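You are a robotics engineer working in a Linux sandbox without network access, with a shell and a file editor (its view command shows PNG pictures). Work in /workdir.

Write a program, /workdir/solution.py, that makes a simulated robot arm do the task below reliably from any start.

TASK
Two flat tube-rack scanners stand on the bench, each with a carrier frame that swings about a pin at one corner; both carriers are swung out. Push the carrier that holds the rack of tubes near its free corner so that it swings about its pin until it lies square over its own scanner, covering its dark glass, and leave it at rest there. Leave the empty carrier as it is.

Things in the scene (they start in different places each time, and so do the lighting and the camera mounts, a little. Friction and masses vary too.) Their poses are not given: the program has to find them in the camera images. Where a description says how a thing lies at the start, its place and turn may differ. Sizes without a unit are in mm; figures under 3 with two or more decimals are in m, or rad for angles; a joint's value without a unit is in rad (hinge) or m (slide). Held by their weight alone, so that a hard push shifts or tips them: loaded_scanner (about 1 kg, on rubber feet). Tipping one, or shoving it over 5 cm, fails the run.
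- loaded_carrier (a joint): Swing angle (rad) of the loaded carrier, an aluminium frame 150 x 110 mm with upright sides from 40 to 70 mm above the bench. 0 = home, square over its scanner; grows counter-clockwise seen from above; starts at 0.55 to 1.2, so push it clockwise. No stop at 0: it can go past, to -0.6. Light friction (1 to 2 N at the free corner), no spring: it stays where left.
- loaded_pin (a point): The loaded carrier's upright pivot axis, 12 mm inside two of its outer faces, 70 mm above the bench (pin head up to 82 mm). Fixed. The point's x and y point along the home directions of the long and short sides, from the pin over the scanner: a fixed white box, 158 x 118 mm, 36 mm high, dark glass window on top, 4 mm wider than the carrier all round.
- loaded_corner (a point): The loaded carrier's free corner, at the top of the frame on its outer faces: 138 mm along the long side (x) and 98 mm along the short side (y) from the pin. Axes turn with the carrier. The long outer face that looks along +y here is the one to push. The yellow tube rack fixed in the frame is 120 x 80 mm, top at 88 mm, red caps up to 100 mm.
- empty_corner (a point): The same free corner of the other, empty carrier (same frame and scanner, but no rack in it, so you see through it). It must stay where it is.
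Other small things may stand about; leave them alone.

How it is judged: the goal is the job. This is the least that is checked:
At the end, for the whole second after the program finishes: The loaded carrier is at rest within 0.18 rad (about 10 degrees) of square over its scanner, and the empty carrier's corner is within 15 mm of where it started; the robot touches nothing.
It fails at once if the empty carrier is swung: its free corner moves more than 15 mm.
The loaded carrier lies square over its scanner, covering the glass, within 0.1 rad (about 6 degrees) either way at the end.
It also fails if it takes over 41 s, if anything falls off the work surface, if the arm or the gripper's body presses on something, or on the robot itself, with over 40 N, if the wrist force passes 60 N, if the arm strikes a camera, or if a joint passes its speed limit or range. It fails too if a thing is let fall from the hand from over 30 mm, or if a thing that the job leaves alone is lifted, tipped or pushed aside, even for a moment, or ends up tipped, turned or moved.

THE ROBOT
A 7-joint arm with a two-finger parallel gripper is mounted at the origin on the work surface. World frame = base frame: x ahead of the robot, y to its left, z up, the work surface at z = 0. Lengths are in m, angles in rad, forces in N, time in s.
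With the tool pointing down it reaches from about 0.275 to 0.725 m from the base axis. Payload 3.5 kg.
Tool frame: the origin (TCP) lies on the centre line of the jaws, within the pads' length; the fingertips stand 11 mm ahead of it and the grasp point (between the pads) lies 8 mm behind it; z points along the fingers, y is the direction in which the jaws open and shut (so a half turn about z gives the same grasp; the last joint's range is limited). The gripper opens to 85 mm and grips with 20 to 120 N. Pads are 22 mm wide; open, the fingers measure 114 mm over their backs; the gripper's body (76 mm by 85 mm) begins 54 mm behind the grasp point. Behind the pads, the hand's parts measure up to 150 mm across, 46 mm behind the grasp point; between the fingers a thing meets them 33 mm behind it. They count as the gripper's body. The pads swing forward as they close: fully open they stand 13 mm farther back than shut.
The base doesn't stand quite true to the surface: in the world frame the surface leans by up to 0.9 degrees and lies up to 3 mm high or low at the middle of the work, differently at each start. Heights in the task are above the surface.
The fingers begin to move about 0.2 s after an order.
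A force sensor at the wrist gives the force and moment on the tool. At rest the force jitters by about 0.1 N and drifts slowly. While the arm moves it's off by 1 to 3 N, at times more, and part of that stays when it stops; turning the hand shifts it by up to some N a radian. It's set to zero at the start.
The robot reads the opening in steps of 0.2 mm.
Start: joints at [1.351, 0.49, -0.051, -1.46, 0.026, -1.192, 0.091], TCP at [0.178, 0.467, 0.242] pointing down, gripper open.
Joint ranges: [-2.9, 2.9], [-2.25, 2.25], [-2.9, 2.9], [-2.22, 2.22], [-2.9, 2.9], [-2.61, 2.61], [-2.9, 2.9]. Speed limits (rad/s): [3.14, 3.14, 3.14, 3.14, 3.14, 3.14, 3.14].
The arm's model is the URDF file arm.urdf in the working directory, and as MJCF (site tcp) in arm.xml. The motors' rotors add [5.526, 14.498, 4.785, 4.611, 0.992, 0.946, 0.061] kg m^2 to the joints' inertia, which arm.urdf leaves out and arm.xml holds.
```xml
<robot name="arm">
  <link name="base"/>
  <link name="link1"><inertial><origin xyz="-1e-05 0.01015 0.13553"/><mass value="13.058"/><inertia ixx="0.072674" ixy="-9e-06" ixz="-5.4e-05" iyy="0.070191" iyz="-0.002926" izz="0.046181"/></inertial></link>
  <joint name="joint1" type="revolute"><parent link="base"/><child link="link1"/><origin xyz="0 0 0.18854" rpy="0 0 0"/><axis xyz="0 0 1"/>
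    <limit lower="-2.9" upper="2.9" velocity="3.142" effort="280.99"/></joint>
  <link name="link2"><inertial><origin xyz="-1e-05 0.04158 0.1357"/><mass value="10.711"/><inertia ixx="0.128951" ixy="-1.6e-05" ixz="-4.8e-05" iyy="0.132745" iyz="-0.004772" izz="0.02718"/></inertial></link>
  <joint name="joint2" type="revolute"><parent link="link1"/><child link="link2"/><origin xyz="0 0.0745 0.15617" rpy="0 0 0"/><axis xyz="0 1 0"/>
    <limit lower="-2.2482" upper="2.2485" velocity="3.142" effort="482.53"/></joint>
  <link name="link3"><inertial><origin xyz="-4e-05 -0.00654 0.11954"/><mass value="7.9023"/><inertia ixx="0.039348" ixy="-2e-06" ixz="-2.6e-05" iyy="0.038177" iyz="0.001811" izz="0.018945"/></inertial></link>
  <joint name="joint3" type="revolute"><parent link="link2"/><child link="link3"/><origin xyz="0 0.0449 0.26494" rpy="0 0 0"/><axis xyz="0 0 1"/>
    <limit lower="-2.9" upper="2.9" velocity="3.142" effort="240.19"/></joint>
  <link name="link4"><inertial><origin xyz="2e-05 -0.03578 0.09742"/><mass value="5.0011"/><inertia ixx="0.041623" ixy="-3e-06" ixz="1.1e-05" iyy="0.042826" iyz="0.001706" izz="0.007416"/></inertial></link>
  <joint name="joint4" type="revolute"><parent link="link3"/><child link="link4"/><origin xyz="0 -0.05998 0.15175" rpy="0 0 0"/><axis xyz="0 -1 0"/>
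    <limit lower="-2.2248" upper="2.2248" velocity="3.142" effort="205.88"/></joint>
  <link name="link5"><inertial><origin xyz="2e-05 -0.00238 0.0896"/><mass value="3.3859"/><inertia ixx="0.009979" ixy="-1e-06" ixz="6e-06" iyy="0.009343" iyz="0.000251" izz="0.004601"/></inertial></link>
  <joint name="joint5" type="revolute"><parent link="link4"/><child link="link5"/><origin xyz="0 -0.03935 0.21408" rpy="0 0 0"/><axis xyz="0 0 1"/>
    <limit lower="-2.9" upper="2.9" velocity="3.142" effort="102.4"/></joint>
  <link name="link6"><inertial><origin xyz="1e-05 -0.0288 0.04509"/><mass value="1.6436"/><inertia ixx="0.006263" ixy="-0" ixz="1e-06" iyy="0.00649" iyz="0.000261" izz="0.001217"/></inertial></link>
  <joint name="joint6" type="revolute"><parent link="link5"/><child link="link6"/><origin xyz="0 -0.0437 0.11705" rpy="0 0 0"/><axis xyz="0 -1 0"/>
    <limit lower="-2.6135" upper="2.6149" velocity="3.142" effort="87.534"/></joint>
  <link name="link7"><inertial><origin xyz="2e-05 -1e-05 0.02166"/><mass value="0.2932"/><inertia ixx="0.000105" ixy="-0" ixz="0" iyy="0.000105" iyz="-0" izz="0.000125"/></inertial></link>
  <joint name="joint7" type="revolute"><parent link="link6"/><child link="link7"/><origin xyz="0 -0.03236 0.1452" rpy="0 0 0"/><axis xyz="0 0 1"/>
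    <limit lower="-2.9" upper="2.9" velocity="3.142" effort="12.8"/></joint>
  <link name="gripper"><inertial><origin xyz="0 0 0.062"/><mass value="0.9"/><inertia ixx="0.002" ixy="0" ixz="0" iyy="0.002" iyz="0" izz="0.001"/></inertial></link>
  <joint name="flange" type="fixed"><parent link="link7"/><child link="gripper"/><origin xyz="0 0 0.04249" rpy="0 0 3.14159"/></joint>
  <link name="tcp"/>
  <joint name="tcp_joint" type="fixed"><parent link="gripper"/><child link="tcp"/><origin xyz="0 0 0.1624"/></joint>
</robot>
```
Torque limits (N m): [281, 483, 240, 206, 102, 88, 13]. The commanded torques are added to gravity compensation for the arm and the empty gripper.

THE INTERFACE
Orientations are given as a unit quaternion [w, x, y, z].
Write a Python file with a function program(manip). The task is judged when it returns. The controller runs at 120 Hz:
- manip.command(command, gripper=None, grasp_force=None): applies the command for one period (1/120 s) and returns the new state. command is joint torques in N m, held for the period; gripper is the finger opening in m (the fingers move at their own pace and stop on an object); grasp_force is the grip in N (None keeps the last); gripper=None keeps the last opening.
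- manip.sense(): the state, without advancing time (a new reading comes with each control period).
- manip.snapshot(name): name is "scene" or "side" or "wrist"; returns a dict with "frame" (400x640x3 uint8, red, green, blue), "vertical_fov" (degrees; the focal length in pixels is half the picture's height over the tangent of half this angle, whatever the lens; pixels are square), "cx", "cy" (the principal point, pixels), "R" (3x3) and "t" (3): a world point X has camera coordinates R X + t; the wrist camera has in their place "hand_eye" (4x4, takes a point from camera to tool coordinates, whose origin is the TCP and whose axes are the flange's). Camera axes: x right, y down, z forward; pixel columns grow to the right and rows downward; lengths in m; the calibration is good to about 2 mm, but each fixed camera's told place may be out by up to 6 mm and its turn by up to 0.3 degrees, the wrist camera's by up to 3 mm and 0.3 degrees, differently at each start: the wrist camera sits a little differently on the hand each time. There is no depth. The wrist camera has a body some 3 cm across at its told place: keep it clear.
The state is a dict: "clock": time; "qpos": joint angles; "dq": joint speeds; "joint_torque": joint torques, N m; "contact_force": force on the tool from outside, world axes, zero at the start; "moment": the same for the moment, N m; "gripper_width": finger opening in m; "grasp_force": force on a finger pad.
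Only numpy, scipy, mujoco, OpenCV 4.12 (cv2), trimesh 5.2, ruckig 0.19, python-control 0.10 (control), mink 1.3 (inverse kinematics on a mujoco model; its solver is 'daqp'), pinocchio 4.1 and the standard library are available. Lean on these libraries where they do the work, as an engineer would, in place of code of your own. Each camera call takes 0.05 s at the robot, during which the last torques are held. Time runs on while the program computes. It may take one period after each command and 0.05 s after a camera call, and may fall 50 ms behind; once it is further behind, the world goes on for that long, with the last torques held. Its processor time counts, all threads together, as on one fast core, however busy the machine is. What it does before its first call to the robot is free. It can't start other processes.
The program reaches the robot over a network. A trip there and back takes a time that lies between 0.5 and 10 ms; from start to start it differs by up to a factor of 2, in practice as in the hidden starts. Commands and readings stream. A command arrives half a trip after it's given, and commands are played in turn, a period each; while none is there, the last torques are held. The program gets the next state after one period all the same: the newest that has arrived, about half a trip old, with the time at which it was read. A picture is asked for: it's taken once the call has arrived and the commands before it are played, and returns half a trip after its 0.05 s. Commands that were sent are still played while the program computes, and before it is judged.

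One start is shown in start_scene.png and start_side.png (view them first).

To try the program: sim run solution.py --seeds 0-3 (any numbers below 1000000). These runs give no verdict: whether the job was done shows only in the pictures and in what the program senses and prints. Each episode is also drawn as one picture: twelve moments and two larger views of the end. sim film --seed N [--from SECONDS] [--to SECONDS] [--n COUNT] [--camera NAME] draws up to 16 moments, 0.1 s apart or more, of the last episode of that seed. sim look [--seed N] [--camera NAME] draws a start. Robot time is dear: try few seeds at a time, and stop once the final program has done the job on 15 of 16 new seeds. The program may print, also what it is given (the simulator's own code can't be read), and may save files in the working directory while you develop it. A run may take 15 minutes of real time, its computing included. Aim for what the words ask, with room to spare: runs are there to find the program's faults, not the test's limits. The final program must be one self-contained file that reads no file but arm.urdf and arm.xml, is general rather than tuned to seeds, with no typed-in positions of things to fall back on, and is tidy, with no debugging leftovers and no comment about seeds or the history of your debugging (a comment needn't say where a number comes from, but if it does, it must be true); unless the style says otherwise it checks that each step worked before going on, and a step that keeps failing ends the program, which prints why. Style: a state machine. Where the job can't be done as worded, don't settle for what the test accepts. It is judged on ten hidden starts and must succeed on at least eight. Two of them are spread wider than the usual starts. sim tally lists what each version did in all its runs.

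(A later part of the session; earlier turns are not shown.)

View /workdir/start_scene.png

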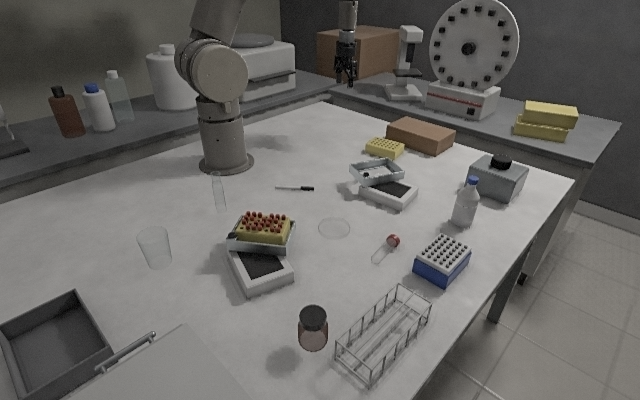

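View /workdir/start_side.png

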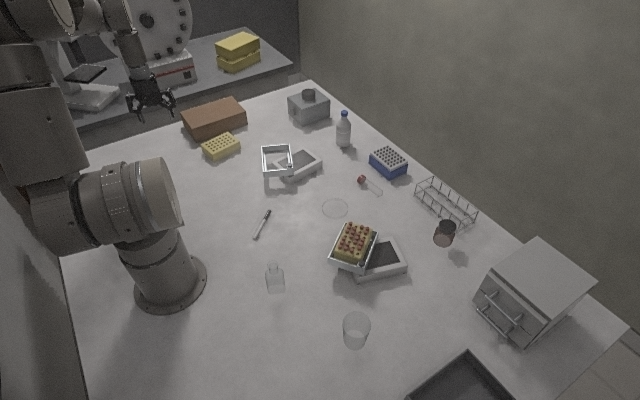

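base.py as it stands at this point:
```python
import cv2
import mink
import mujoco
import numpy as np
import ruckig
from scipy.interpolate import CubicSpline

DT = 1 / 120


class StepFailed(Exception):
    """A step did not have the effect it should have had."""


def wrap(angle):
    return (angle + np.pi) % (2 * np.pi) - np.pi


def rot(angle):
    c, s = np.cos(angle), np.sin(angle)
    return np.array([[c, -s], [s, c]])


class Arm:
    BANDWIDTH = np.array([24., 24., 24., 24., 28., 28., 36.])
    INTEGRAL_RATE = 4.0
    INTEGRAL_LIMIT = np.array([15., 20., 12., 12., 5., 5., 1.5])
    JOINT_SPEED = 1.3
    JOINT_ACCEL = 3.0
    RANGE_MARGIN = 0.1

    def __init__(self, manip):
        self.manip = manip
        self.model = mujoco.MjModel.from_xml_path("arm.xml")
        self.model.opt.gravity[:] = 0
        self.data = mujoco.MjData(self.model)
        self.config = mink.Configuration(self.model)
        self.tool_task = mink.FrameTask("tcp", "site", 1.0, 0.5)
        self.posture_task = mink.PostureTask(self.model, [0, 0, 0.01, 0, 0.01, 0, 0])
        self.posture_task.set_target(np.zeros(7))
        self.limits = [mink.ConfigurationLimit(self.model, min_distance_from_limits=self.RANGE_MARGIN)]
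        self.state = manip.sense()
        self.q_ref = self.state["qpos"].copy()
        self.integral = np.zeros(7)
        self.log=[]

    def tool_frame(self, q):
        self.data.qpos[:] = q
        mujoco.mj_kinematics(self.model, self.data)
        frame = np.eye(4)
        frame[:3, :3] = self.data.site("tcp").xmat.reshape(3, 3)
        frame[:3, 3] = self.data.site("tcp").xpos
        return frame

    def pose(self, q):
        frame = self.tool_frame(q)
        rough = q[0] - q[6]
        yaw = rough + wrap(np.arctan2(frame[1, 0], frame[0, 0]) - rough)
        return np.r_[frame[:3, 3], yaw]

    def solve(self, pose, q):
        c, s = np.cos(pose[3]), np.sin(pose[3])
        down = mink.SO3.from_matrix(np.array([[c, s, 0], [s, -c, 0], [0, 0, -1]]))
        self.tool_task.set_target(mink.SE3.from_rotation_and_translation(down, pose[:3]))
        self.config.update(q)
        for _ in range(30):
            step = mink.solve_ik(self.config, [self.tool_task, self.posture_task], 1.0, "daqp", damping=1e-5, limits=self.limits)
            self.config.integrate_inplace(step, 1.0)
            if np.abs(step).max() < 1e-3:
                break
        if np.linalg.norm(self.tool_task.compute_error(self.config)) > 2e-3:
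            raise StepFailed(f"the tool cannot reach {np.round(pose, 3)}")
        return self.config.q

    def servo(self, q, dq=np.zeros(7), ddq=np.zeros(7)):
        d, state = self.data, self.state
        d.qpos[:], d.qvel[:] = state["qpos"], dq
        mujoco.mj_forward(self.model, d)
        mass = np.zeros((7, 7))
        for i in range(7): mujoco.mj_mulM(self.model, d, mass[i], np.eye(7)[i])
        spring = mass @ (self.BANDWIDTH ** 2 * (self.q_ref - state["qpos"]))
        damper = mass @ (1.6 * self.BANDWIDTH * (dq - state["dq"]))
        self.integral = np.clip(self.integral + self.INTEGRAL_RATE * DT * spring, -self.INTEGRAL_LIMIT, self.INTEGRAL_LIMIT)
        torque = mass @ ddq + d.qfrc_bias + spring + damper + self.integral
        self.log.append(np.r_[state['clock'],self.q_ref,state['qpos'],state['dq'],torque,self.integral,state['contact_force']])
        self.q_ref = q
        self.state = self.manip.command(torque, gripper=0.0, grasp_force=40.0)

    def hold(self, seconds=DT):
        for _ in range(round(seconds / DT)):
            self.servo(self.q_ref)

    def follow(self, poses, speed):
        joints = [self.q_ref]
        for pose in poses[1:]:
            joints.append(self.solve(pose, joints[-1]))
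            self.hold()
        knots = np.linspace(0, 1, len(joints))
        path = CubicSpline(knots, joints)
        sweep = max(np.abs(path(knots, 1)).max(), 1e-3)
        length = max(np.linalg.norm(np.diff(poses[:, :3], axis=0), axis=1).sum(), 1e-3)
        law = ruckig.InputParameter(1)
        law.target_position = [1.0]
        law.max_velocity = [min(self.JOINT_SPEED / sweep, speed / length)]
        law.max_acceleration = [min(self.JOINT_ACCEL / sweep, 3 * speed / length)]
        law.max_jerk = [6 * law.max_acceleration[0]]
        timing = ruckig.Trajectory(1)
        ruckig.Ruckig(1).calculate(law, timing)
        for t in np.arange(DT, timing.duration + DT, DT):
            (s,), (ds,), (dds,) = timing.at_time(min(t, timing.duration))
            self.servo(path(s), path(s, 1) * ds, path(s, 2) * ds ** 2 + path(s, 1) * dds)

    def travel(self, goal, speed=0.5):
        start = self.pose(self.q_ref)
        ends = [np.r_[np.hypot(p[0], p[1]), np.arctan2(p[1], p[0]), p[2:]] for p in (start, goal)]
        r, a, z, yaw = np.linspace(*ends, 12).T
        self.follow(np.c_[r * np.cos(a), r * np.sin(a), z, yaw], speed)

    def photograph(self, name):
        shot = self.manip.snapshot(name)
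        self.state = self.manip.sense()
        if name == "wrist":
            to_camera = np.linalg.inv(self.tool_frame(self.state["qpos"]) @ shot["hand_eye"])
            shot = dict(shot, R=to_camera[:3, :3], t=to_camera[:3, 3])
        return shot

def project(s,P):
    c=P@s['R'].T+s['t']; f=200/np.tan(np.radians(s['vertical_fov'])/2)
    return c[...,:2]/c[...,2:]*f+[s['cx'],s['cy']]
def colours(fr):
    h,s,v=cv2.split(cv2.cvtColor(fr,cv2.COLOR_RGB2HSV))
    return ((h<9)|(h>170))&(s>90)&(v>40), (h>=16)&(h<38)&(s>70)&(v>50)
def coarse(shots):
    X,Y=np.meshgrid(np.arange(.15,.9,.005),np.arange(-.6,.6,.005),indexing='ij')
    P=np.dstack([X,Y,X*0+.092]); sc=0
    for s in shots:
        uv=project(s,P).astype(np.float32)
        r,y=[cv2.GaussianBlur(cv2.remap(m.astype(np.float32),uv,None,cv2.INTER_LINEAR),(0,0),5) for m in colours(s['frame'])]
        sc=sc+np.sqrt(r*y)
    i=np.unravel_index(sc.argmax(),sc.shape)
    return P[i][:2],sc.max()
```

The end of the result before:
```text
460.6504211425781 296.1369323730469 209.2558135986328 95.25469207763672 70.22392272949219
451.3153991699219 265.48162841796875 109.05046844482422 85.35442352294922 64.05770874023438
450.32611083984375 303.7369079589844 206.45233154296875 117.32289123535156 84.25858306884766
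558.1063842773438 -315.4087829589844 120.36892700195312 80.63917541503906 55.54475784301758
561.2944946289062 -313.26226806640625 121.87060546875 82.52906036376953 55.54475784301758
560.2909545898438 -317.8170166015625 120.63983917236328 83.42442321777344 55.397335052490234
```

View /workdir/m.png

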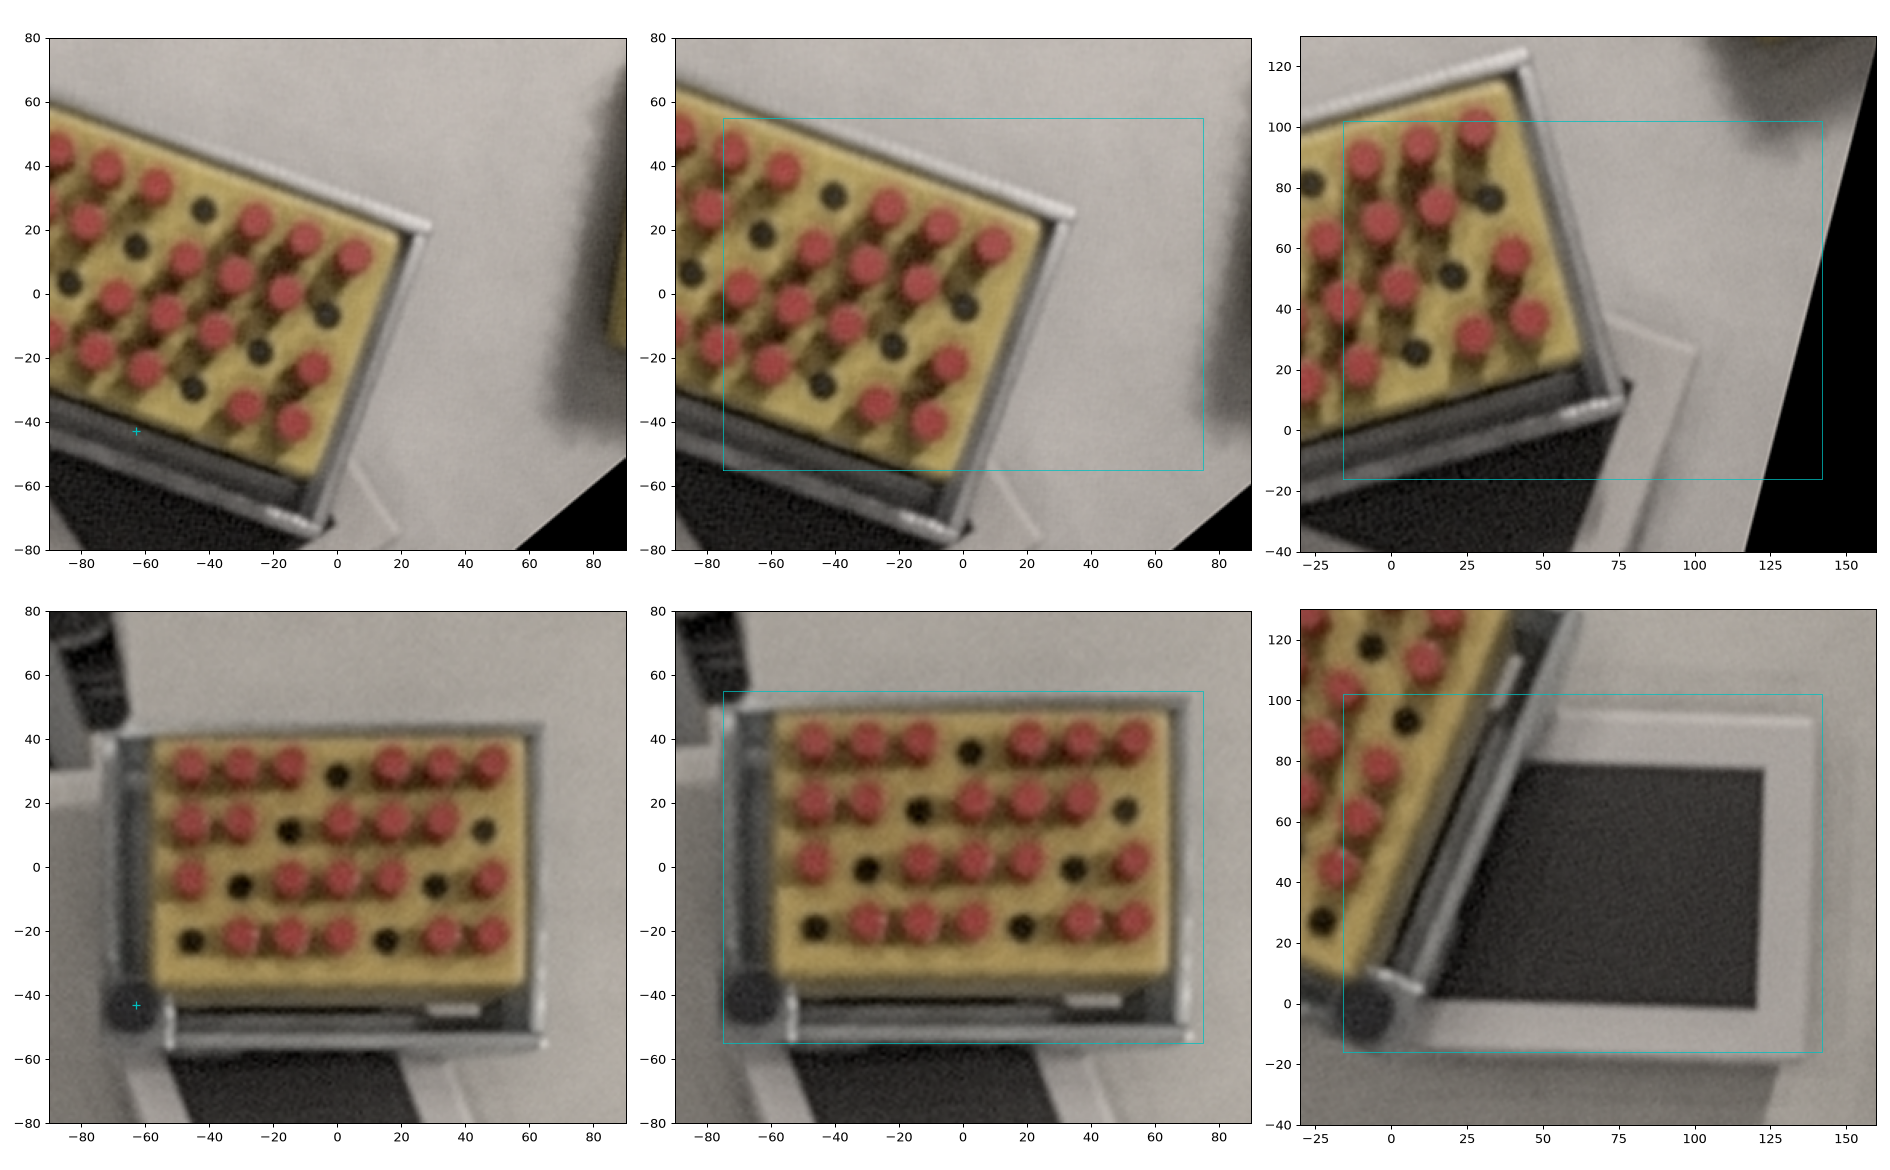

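```bash
cd /workdir; cat > solution.py <<'E'
"""Swing the loaded tube-rack carrier home over its scanner.

The fixed cameras find the yellow rack with red caps. The wrist camera then
looks at it from several sides, and a model of rack, pin head and glass is
fitted to the edges in those pictures. The shut fingers push the carrier's long
face along an arc about the pin. The result is measured from above and
corrected if need be.

    FIND_RACK > SURVEY > APPROACH > PUSH > RETREAT > INSPECT > DONE
                            ^---------------------------'

Lengths are in m and angles in rad. A tool pose is (x, y, z, yaw) of the TCP,
with the fingers pointing down.
"""
from dataclasses import dataclass
from enum import Enum, auto
from typing import NamedTuple

import cv2
import mink
import mujoco
import numpy as np
import ruckig
from scipy.interpolate import CubicSpline
from scipy.optimize import least_squares

cv2.setNumThreads(1)

DT = 1 / 120

# Rectangles (x0, x1, y0, y1, height), measured from the pin.
FRAME = (-0.012, 0.138, -0.012, 0.098, 0.070)
RACK = (0.007, 0.127, 0.007, 0.087, 0.088)
GLASS = (0.002, 0.124, 0.002, 0.084, 0.0365)
FRAME_BOTTOM = 0.040
CAP_HEIGHT = 0.100
PIN_HEAD_RADIUS = 0.009
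PIN_HEAD_HEIGHT = 0.082
SWING_SEARCH = np.arange(0.35, 1.45, 0.025)

# Pushing.
PUSH_ALONG = 0.118       # from the pin along the long face to the fingers' centre line
PUSH_HEIGHT = 0.063      # of the TCP: the fingertips pass 16 mm above the scanner
HOVER_HEIGHT = 0.135     # of the TCP: the fingertips are above the caps
PAD_HALF_WIDTH = 0.011
STANDOFF = 0.018         # gap between fingers and face on the way down and up
PUSH_SPEED = 0.05
FORCE_LIMIT = 14.0       # N; the carrier itself takes about 3 N
SQUARE_TOLERANCE = 0.035
MAX_PUSHES = 3
LAST_PUSH_START = 30.0   # s; a later push would not end in time

# Looking.
VIEW_HEIGHT = 0.25
VIEW_REACH = (0.30, 0.65)
MAX_TRIES = 3


class StepFailed(Exception):
    """A step did not have the effect it should have had."""


# ---------------------------------------------------------------- geometry

def wrap(angle):
    return (angle + np.pi) % (2 * np.pi) - np.pi


def rot(angle):
    c, s = np.cos(angle), np.sin(angle)
    return np.array([[c, -s, 0], [s, c, 0], [0, 0, 1]])


def tool_down(yaw):
    return rot(yaw) @ np.diag([1, -1, -1])


def middle(rect):
    x0, x1, y0, y1, z = rect
    return np.array([(x0 + x1) / 2, (y0 + y1) / 2, z])


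def corners(rect):
    x0, x1, y0, y1, z = rect
    return np.array([[x0, y0, z], [x1, y0, z], [x1, y1, z], [x0, y1, z]])


def rect_outline(rect):
    """Points along a rectangle's sides, and the outward normals there."""
    points, normals = [], []
    for a, b in zip(corners(rect), np.roll(corners(rect), -1, axis=0)):
        length = np.linalg.norm(b - a)
        along = (b - a) / length
        for s in np.arange(0.006, length - 0.005, 0.003):
            points.append(a + s * along)
            normals.append([along[1], -along[0], 0])
    return np.array(points), np.array(normals)


def pin_outline():
    angles = np.linspace(0, 2 * np.pi, 20, endpoint=False)
    normals = np.c_[np.cos(angles), np.sin(angles), 0 * angles]
    return PIN_HEAD_RADIUS * normals + [0, 0, PIN_HEAD_HEIGHT], normals


OUTLINES = {"rack": rect_outline(RACK), "pin": pin_outline(), "glass": rect_outline(GLASS)}


class Layout(NamedTuple):
    """All that is estimated from the wrist pictures."""
    pin_x: float = 0.0
    pin_y: float = 0.0
    bench_z: float = 0.0
    carrier_yaw: float = 0.0
    scanner_yaw: float = 0.0
    mount_x: float = 0.0      # error in the camera's told place, tool axes
    mount_y: float = 0.0
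    distortion: float = 0.0   # radial coefficient of the lens

    @property
    def swing(self):
        return wrap(self.carrier_yaw - self.scanner_yaw)

    def to_world(self, points, yaw):
        return points @ rot(yaw).T + [self.pin_x, self.pin_y, self.bench_z]

    def rack_centre(self):
        return self.to_world(middle(RACK), self.carrier_yaw)

    def glass_centre(self):
        return self.to_world(middle(GLASS), self.scanner_yaw)

    def yaw_of(self, part):
        return self.scanner_yaw if part == "glass" else self.carrier_yaw

    def with_rack_at(self, centre, yaw):
        x, y = centre[:2] - (rot(yaw) @ middle(RACK))[:2]
        return self._replace(pin_x=x, pin_y=y, carrier_yaw=yaw)


# -------------------------------------------------------------- perception

class View:
    """A picture, its colour features and its camera model."""

    def __init__(self, shot, tool_frame):
        frame = shot["frame"]
        self.size = np.array(frame.shape[1::-1])
        self.focal = frame.shape[0] / 2 / np.tan(np.radians(shot["vertical_fov"]) / 2)
        self.principal = np.array([shot["cx"], shot["cy"]])
        self.tool_frame = tool_frame
        if "hand_eye" in shot:
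            camera = tool_frame @ shot["hand_eye"]
            self.axes, self.place = camera[:3, :3], camera[:3, 3]
        else:
            self.axes, self.place = shot["R"].T, -shot["R"].T @ shot["t"]

        r, g, b = cv2.split(cv2.GaussianBlur(frame.astype(np.float32), (0, 0), 0.8))
        self.brightness = (r + g + b) / 3
        self.brightness /= np.median(self.brightness[::4, ::4])
        self.warmth = (r - b) / (r + b + 40)
        self.warmth -= np.median(self.warmth[::4, ::4])
        self.chroma = (r - b) / np.median(r[::4, ::4])
        hue, saturation, value = cv2.split(cv2.cvtColor(frame, cv2.COLOR_RGB2HSV))
        coloured = (saturation > 60) & (value > 45)
        self.red = (coloured & ((hue < 8) | (hue > 170))).astype(np.float32)
        self.yellow = (coloured & (hue >= 16) & (hue < 38)).astype(np.float32)

    def project(self, points, layout=Layout()):
        place = self.place + self.tool_frame[:3, :2] @ [layout.mount_x, layout.mount_y]
        local = (points - place) @ self.axes
        ray = local[..., :2] / local[..., 2:]
        spread = np.minimum((ray ** 2).sum(axis=-1, keepdims=True), 2.0)
        return self.principal + self.focal * ray * (1 + layout.distortion * spread)

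    def unobstructed(self, pixels):
        """Which wrist-camera pixels lie in the picture and outside the wedge of the hand."""
        tip = self.project((self.tool_frame @ [PAD_HALF_WIDTH, 0, 0.011, 1])[:3])
        wedge = tip[1] - 12 + 0.3 * np.maximum(np.abs(pixels[:, 0] - tip[0]) - 45, 0)
        return (pixels[:, 1] < wedge) & np.all((pixels > 5) & (pixels < self.size - 6), axis=1)


def sample(image, pixels):
    """Image values at an array (rows, columns, 2) of pixel positions."""
    return cv2.remap(image, pixels.astype(np.float32), None, cv2.INTER_LINEAR)


def level_grid(centre, half_width, pitch, height):
    steps = np.arange(-half_width, half_width, pitch)
    x, y = np.meshgrid(centre[0] + steps, centre[1] + steps)
    return np.dstack([x, y, np.full_like(x, height)])


def spot_rack(views):
    """The place within reach where the fixed cameras see red mingled with yellow."""
    grid = level_grid((0, 0), 0.85, 0.006, (RACK[4] + CAP_HEIGHT) / 2)
    score = np.zeros(grid.shape[:2], np.float32)
    for view in views:
        pixels = view.project(grid)
        red, yellow = (cv2.GaussianBlur(sample(mask, pixels), (0, 0), 1.5)
                       for mask in (view.red, view.yellow))
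        in_front = (grid - view.place) @ view.axes[:, 2] > 0
        score += cv2.GaussianBlur(np.sqrt(red * yellow) * in_front, (0, 0), 5)
    if score.max() < 0.03:
        raise StepFailed("no yellow rack with red caps is in sight")
    return grid[np.unravel_index(score.argmax(), score.shape)]


def rack_rectangle(view, near, layout):
    """Centre and yaw (up to a half turn) of the rack-sized patch with red caps."""
    grid = level_grid(near, 0.17, 0.0015, RACK[4] + layout.bench_z)
    pixels = view.project(grid, layout)
    mask = (sample(view.warmth, pixels) > 0.08).astype(np.uint8)
    mask = cv2.morphologyEx(mask, cv2.MORPH_OPEN, np.ones((3, 3), np.uint8))
    count, labels = cv2.connectedComponents(mask)
    red_area = np.bincount(labels.ravel(), (sample(view.red, pixels) * mask).ravel(), count)
    for label in np.argsort(-red_area)[:np.count_nonzero(red_area > 100)]:
        points = grid[labels == label, :2].astype(np.float32)
        centre, (length, width), degrees = cv2.minAreaRect(points)
        if length < width:
            length, width, degrees = width, length, degrees + 90
        if max(abs(length - RACK[1] + RACK[0]), abs(width - RACK[3] + RACK[2])) < 0.018:
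            return np.array(centre), np.radians(degrees)
    raise StepFailed("the wrist camera does not see the whole rack")


def visible_outline(view, layout, part):
    """The points of a part's outline that show as a clean edge, and their normals."""
    points, normals = OUTLINES[part]
    yaw = layout.yaw_of(part)
    world = layout.to_world(points, yaw)
    pixels = view.project(world, layout)
    keep = view.unobstructed(pixels)
    if part == "rack":
        # A side that faces the camera is as yellow as the top, and hides the edge.
        keep &= np.sum((view.place - world) * (normals @ rot(yaw).T), axis=1) < 0.003
    elif part == "glass":
        body = np.vstack([corners(FRAME), corners((*FRAME[:4], FRAME_BOTTOM)), corners(RACK)])
        body = view.project(layout.to_world(body, layout.carrier_yaw), layout)
        hull = cv2.convexHull(body.astype(np.float32))
        keep &= [cv2.pointPolygonTest(hull, pixel, True) < -5 for pixel in pixels.tolist()]
    return points[keep], normals[keep]


def cross_sections(view, layout, part, offsets):
    """A part's visible outline points, and pixels on lines that cross it outward there."""
    points, normals = visible_outline(view, layout, part)
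    lines = points[:, None] + normals[:, None] * np.asarray(offsets)[:, None]
    return points, view.project(layout.to_world(lines, layout.yaw_of(part)), layout)


def darkness(views, layout, part):
    """How well the pictures agree that the part is darker than its surround."""
    total = 0.0
    for view in views:
        points, pixels = cross_sections(view, layout, part, [-0.005, -0.003, 0.003, 0.005])
        if len(points):
            level = np.log(sample(view.brightness, pixels) + 0.1)
            total += np.clip(level[:, 2:] - level[:, :2], -0.4, 0.4).sum()
    return total


def place_scanner(views, layout):
    """Given the rack, choose the pin's corner and the swing that explain pin head and glass."""
    scored = []
    for half_turn in (0, np.pi):
        turned = layout.with_rack_at(layout.rack_centre(), wrap(layout.carrier_yaw + half_turn))
        pin_score = darkness(views, turned, "pin")
        for swing in SWING_SEARCH:
            trial = turned._replace(scanner_yaw=turned.carrier_yaw - swing)
            scored.append((pin_score + darkness(views, trial, "glass"), trial))
    return max(scored)[1]


@dataclass
class Edges:
    """Outline points of one part, paired with the edges found for them in one view."""
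    view: View
    part: str
    points: np.ndarray
    pixels: np.ndarray
    normals: np.ndarray

    def errors(self, layout):
        world = layout.to_world(self.points, layout.yaw_of(self.part))
        return np.sum((self.view.project(world, layout) - self.pixels) * self.normals, axis=1)


def find_edges(view, layout, part, reach):
    """Search across the part's outline for the steepest step of the right sign."""
    points, pixels = cross_sections(view, layout, part, np.arange(-reach, reach + 1e-6, 0.0005))
    if not len(points):
        return None
    profile = -sample(view.chroma, pixels) if part == "rack" else sample(view.brightness, pixels)
    step = profile[:, 4:] - profile[:, :-4]
    rows, peak = np.arange(len(points)), step.argmax(axis=1)
    good = (step[rows, peak] > 0.03) & (peak > 0) & (peak < step.shape[1] - 1)
    normals = pixels[:, -1] - pixels[:, 0]
    normals /= np.linalg.norm(normals, axis=1, keepdims=True)
    return Edges(view, part, points[good], pixels[rows, peak + 2][good], normals[good])


def fit(views, layout, parts, freedom):
    """Fit the layout to the parts' edges; return it and each part's count of agreeing points.

    `freedom` names the fields to vary, each with the change that costs as much as a pixel.
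    """
    start = layout
    origin = np.array([getattr(start, name) for name in freedom])
    scale = np.array(list(freedom.values()))

    def varied(x):
        return start._replace(**dict(zip(freedom, origin + scale * x)))

    def residuals(x, edges):
        trial = varied(x)
        return np.concatenate([x] + [e.errors(trial) for e in edges])

    x = np.zeros(len(freedom))
    for reach in (0.009, 0.005, 0.0035):
        edges = [e for view in views for part in parts if (e := find_edges(view, layout, part, reach))]
        x = least_squares(residuals, x, args=(edges,), loss="soft_l1", f_scale=0.5,
                          ftol=1e-3, max_nfev=15).x
        layout = varied(x)
    support = dict.fromkeys(parts, 0)
    for e in edges:
        support[e.part] += np.count_nonzero(np.abs(e.errors(layout)) < 1.2)
    return layout, support


RACK_FREEDOM = {"pin_x": 0.02, "pin_y": 0.02, "carrier_yaw": 0.2, "bench_z": 0.004}
CAMERA_FREEDOM = {"mount_x": 0.001, "mount_y": 0.001, "distortion": 0.02}


def measure_layout(views, rack):
    """The layout of carrier and scanner, starting from a rough rack rectangle."""
    freedom = RACK_FREEDOM | CAMERA_FREEDOM
    layout, _ = fit(views, Layout().with_rack_at(*rack), ["rack"], freedom)
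    return fit(views, place_scanner(views, layout), list(OUTLINES), freedom | {"scanner_yaw": 0.2})


def measure_carrier(view, expected):
    """The layout with the carrier measured anew."""
    centre, yaw = rack_rectangle(view, expected.rack_centre(), expected)
    yaw = expected.carrier_yaw + wrap(2 * (yaw - expected.carrier_yaw)) / 2
    layout, support = fit([view], expected.with_rack_at(centre, yaw), ["rack", "pin"], RACK_FREEDOM)
    if support["rack"] < 45:
        raise StepFailed("the rack's edges are not clear enough to measure")
    return layout


# ------------------------------------------------------------------ motion

class Arm:
    """Computed-torque control along planned tool paths, with the fingers shut."""
    BANDWIDTH = np.array([18.0, 18.0, 18.0, 18.0, 26.0, 26.0, 36.0])
    INTEGRAL_RATE = 4.0
    INTEGRAL_LIMIT = np.array([18.0, 25.0, 14.0, 14.0, 6.0, 6.0, 1.5])
    JOINT_SPEED = np.array([1.1, 1.1, 1.1, 1.1, 1.4, 1.4, 2.0])
    JOINT_ACCEL = np.array([2.2, 2.2, 2.2, 2.5, 4.0, 4.0, 6.0])
    RANGE_MARGIN = 0.08

    def __init__(self):
        self.model = mujoco.MjModel.from_xml_path("arm.xml")
        self.model.opt.gravity[:] = 0
        self.data = mujoco.MjData(self.model)
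        self.config = mink.Configuration(self.model)
        self.tool_task = mink.FrameTask("tcp", "site", 1.0, 0.5)
        self.elbow_task = mink.PostureTask(self.model, [0, 0, 0.01, 0, 0.01, 0, 0])
        self.elbow_task.set_target(np.zeros(7))
        self.limits = [mink.ConfigurationLimit(self.model, min_distance_from_limits=self.RANGE_MARGIN)]
        self.integral = np.zeros(7)
        self.manip = self.state = self.q_ref = None

    def connect(self, manip):
        self.manip = manip
        self.state = manip.sense()
        self.q_ref = self.state["qpos"].copy()

    def tool_frame(self, q):
        self.config.update(q)
        return self.config.get_transform_frame_to_world("tcp", "site").as_matrix()

    def pose(self):
        """The commanded tool pose, its yaw unwrapped to follow the joints."""
        frame = self.tool_frame(self.q_ref)
        rough = self.q_ref[0] - self.q_ref[6]
        return np.r_[frame[:3, 3], rough + wrap(np.arctan2(frame[1, 0], frame[0, 0]) - rough)]

    def solve(self, pose, q):
        """Joint angles near q for a tool pose."""
        turn = mink.SO3.from_matrix(tool_down(pose[3]))
        self.tool_task.set_target(mink.SE3.from_rotation_and_translation(turn, pose[:3]))
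        self.config.update(q)
        for _ in range(30):
            step = mink.solve_ik(self.config, [self.tool_task, self.elbow_task], 1.0, "daqp",
                                 damping=1e-5, limits=self.limits)
            self.config.integrate_inplace(step, 1.0)
            if np.abs(step).max() < 1e-4:
                break
        if np.linalg.norm(self.tool_task.compute_error(self.config)) > 2e-3:
            raise StepFailed(f"the tool cannot reach {np.round(pose, 3)}")
        return self.config.q

    def inertial_torque(self, acceleration):
        torque = np.zeros(7)
        mujoco.mj_mulM(self.model, self.data, torque, acceleration)
        return torque

    def servo(self, q, dq=0.0, ddq=0.0):
        """Run one control period toward the next reference point."""
        self.data.qpos[:], self.data.qvel[:] = self.state["qpos"], dq
        mujoco.mj_forward(self.model, self.data)
        spring = self.inertial_torque(self.BANDWIDTH ** 2 * (self.q_ref - self.state["qpos"]))
        drive = self.inertial_torque(ddq + 1.8 * self.BANDWIDTH * (dq - self.state["dq"]))
        self.integral = np.clip(self.integral + self.INTEGRAL_RATE * DT * spring,
                                -self.INTEGRAL_LIMIT, self.INTEGRAL_LIMIT)
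        self.q_ref = q
        self.state = self.manip.command(spring + drive + self.integral + self.data.qfrc_bias,
                                        gripper=0.0, grasp_force=40.0)

    def hold(self, seconds):
        for _ in range(round(seconds / DT)):
            self.servo(self.q_ref)

    def follow(self, poses, speed):
        """Move through evenly spaced poses, the first being the present one; stop if obstructed."""
        joints = [self.q_ref]
        for pose in poses[1:]:
            joints.append(self.solve(pose, joints[-1]))
            self.hold(DT)
        knots = np.linspace(0, 1, len(joints))
        path = CubicSpline(knots, joints)
        sweep = np.abs(path(knots, 1)).max(axis=0) + 1e-3
        length = np.linalg.norm(np.diff(poses[:, :3], axis=0), axis=1).sum() + 1e-4

        law = ruckig.InputParameter(1)
        law.current_position, law.target_position = [0.0], [1.0]
        law.max_velocity = [min(*(self.JOINT_SPEED / sweep), speed / length)]
        law.max_acceleration = [min(*(self.JOINT_ACCEL / sweep), 3 * speed / length)]
        law.max_jerk = [4 * law.max_acceleration[0]]
        timing = ruckig.Trajectory(1)
        ruckig.Ruckig(1).calculate(law, timing)

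        free_force = self.state["contact_force"].copy()
        load = np.zeros(3)
        for t in np.arange(DT, timing.duration + DT, DT):
            (s,), (ds,), (dds,) = timing.at_time(min(t, timing.duration))
            self.servo(path(s), path(s, 1) * ds, path(s, 2) * ds ** 2 + path(s, 1) * dds)
            load += 0.3 * (self.state["contact_force"] - load)
            if np.linalg.norm(load) > FORCE_LIMIT + np.linalg.norm(free_force):
                self.q_ref = self.state["qpos"].copy()
                self.integral[:] = 0
                self.hold(0.2)
                raise StepFailed(f"the hand met a force of {np.linalg.norm(load):.0f} N")

    def move_straight(self, goal, speed):
        self.follow(np.linspace(self.pose(), goal, 8), speed)

    def move_around_base(self, goal):
        ends = [np.r_[np.hypot(p[0], p[1]), np.arctan2(p[1], p[0]), p[2:]] for p in (self.pose(), goal)]
        radius, bearing, z, yaw = np.linspace(*ends, 12).T
        self.follow(np.c_[radius * np.cos(bearing), radius * np.sin(bearing), z, yaw], 0.55)

    def photograph(self, name):
        shot = self.manip.snapshot(name)
        self.state = self.manip.sense()
        return View(shot, self.tool_frame(self.state["qpos"]))


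# ----------------------------------------------------------- state machine

class State(Enum):
    FIND_RACK = auto()
    SURVEY = auto()
    APPROACH = auto()
    PUSH = auto()
    RETREAT = auto()
    INSPECT = auto()
    DONE = auto()
    FAILED = auto()


@dataclass
class Stroke:
    """A push on one of the carrier's long faces, with the pads' edges flat against it."""
    layout: Layout
    side: int          # +1: the +y face, clockwise; -1: the opposite face, to undo an overshoot
    hand_turn: float   # tool yaw with the carrier at home

    def pose(self, swing, gap):
        face = FRAME[3] if self.side > 0 else FRAME[2]
        tcp = np.array([PUSH_ALONG, face + self.side * (PAD_HALF_WIDTH + gap), PUSH_HEIGHT])
        return np.r_[self.layout.to_world(tcp, self.layout.scanner_yaw + swing), self.hand_turn + swing]

    @classmethod
    def toward_home(cls, layout):
        """Of the hand's two ways round, take the one that keeps the last joint nearer mid-range."""
        stroke = cls(layout, 1 if layout.swing > 0 else -1, layout.scanner_yaw + np.pi / 2)
        x, y, _, yaw = stroke.pose(layout.swing / 2, 0)
        stroke.hand_turn -= np.pi * np.round((yaw - np.arctan2(y, x)) / np.pi)
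        return stroke


class Job:
    """Each state's method does its step, checks it and returns the next state."""
    # Survey pictures: (share of the way from rack to glass, turn of the hand from radial).
    VANTAGES = [(1.0, -0.6), (0.1, 0.7), (1.7, 0.3), (0.5, -0.9), (-0.6, 0.0)]
    # Sideways shifts of the camera for repeated tries.
    SHIFTS = np.array([[0, 0, 0], [-0.04, 0.03, 0], [0.04, -0.03, 0]])
    # Where to go after a failure; other states are simply repeated.
    RECOVERY = {State.APPROACH: State.INSPECT, State.PUSH: State.RETREAT}

    def __init__(self, arm):
        self.arm = arm
        self.failures = dict.fromkeys(State, 0)
        self.camera_offset = None   # wrist camera's place in the tool frame
        self.rack_spot = None
        self.layout = None
        self.stroke = None
        self.pushes = 0
        self.pushed_to = None       # swing that the last push was carried through to

    def run(self):
        state = State.FIND_RACK
        while state not in (State.DONE, State.FAILED):
            try:
                state = getattr(self, state.name.lower())()
            except StepFailed as reason:
                self.failures[state] += 1
                self.report(f"{state.name} failed: {reason}")
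                if self.failures[state] < MAX_TRIES:
                    state = self.RECOVERY.get(state, state)
                else:
                    state = self.give_up(f"{state.name} failed {MAX_TRIES} times")
        self.arm.hold(0.2)

    def report(self, message):
        print(f"{self.arm.state['clock']:5.1f} s  {message}")

    def give_up(self, reason):
        self.report(f"giving up: {reason}")
        return State.FAILED

    def look_down_on(self, point, turn):
        """A wrist picture from above the point, or as near to that as the arm reaches."""
        yaw = np.arctan2(point[1], point[0]) + turn
        place = (point - tool_down(yaw) @ self.camera_offset)[:2]
        place *= np.clip(np.linalg.norm(place), *VIEW_REACH) / np.linalg.norm(place)
        self.arm.move_around_base(np.r_[place, VIEW_HEIGHT, yaw])
        self.arm.hold(0.3)
        return self.arm.photograph("wrist")

    def find_rack(self):
        wrist = self.arm.photograph("wrist")
        self.camera_offset = np.linalg.solve(wrist.tool_frame, np.r_[wrist.place, 1])[:3]
        self.rack_spot = spot_rack([self.arm.photograph(name) for name in ("scene", "side")])
        return State.SURVEY

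    def survey(self):
        shift = self.SHIFTS[self.failures[State.SURVEY]]
        views = [self.look_down_on(self.rack_spot + shift, 0.0)]
        rack = rack_rectangle(views[0], self.rack_spot, Layout())
        layout, _ = measure_layout(views, rack)
        for share, turn in self.VANTAGES:
            point = (1 - share) * layout.rack_centre() + share * layout.glass_centre()
            views.append(self.look_down_on(point + shift, turn))
            earlier = layout
            layout, support = measure_layout(views, rack)
            settled = len(views) >= 3 and abs(wrap(layout.scanner_yaw - earlier.scanner_yaw)) < 0.03
            if settled and support["rack"] >= 120 and support["glass"] >= 50:
                self.layout = layout
                self.report(f"pin at ({layout.pin_x:.3f}, {layout.pin_y:.3f}), "
                            f"carrier swung out {layout.swing:.3f} rad")
                return State.APPROACH
        raise StepFailed("the pictures do not agree on how the scanner stands")

    def approach(self):
        self.stroke = Stroke.toward_home(self.layout)
        beside = self.stroke.pose(self.layout.swing, STANDOFF)
        self.arm.move_around_base(np.r_[beside[:2], HOVER_HEIGHT, beside[3]])
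        self.arm.move_straight(beside, 0.09)
        reached = self.arm.tool_frame(self.arm.state["qpos"])[:3, 3]
        if np.linalg.norm(reached - beside[:3]) > 0.006:
            raise StepFailed("the fingers did not arrive beside the carrier")
        return State.PUSH

    def push(self):
        self.pushes += 1
        self.arm.move_straight(self.stroke.pose(self.layout.swing, 0), 0.03)
        swings = np.linspace(self.layout.swing, 0, 16)
        self.arm.follow(np.array([self.stroke.pose(swing, 0) for swing in swings]), PUSH_SPEED)
        self.arm.hold(0.2)
        self.layout = self.layout._replace(carrier_yaw=self.layout.scanner_yaw)
        return State.RETREAT

    def retreat(self):
        swing = self.arm.pose()[3] - self.stroke.hand_turn
        self.arm.move_straight(self.stroke.pose(swing, STANDOFF), 0.08)
        return State.INSPECT

    def inspect(self):
        pose = self.arm.pose()
        if pose[2] < HOVER_HEIGHT:
            self.arm.move_straight(np.r_[pose[:2], HOVER_HEIGHT, pose[3]], 0.25)
        centre = self.layout.rack_centre()
        turn = np.clip(pose[3] - np.arctan2(centre[1], centre[0]), -0.8, 0.8)
        view = self.look_down_on(centre + self.SHIFTS[self.failures[State.INSPECT]], turn)
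        self.layout = measure_carrier(view, self.layout)
        self.report(f"carrier is {self.layout.swing:+.3f} rad from square")
        if abs(self.layout.swing) < SQUARE_TOLERANCE:
            return State.DONE
        if self.pushes >= MAX_PUSHES or self.arm.state["clock"] > LAST_PUSH_START:
            return self.give_up("no tries or time are left to square the carrier")
        return State.APPROACH


def program(manip):
    arm = Arm()
    arm.connect(manip)
    Job(arm).run()
E
cat > off.py <<'E'
import solution as S, pickle,glob,numpy as np,cv2,time,sys
from solution import *
def load_a(f):
    sh,_=pickle.load(open(f,'rb')); V=[]
    for s in sh:
        T=np.eye(4)
        if 'hand_eye' in s:
            C=np.eye(4);C[:3,:3]=s['R'];C[:3,3]=s['t']; T=np.linalg.inv(C)@np.linalg.inv(s['hand_eye'])
        v=View(s,T); v.frame=s['frame']; V.append(v)
    return V
def draw(v,L,k=3,half=125):
    im=cv2.resize(v.frame[...,::-1],None,fx=k,fy=k,interpolation=cv2.INTER_CUBIC)
    def dots(P,yaw,c):
        for p in v.project(L.to_world(P,yaw),L): cv2.circle(im,tuple(np.round((p+.5)*k-.5).astype(int).tolist()),1,c,-1)
    for part in OUTLINES: dots(visible_outline(v,L,part)[0],L.yaw_of(part),(0,255,0))
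    dots(rect_outline(FRAME)[0],L.carrier_yaw,(255,0,255)); dots(rect_outline((-.016,.142,-.016,.102,.036))[0],L.scanner_yaw,(255,100,0))
    c=v.project((L.rack_centre()+L.glass_centre())/2,L)*k
    return cv2.getRectSubPix(im,(2*half*k,2*half*k),tuple(np.round(c)+.5))
if __name__=='__main__':
    rows=[]
    for f in sorted(glob.glob('data/a_*')):
        V=load_a(f); t=time.time(); c=spot_rack(V[:2]); print(c,time.time()-t)
        r=rack_rectangle(V[2],c,Layout()); print(r)
        for n in (3,4,5):
            t=time.time();L,s=measure_layout(V[2:n],r); print(np.round(L,4),s,time.time()-t)
        rows.append(np.hstack([draw(v,L,3,110) for v in V[2:]]))
    cv2.imwrite('m.png',np.vstack(rows))
E
python off.py
```

View /workdir/m.png

```text
Traceback (most recent call last):
  File "/workdir/off.py", line 22, in <module>
    V=load_a(f); t=time.time(); c=spot_rack(V[:2]); print(c,time.time()-t)
                                  ~~~~~~~~~^^^^^^^
  File "/workdir/solution.py", line 205, in spot_rack
    raise StepFailed("no yellow rack with red caps is in sight")
solution.StepFailed: no yellow rack with red caps is in sight
```

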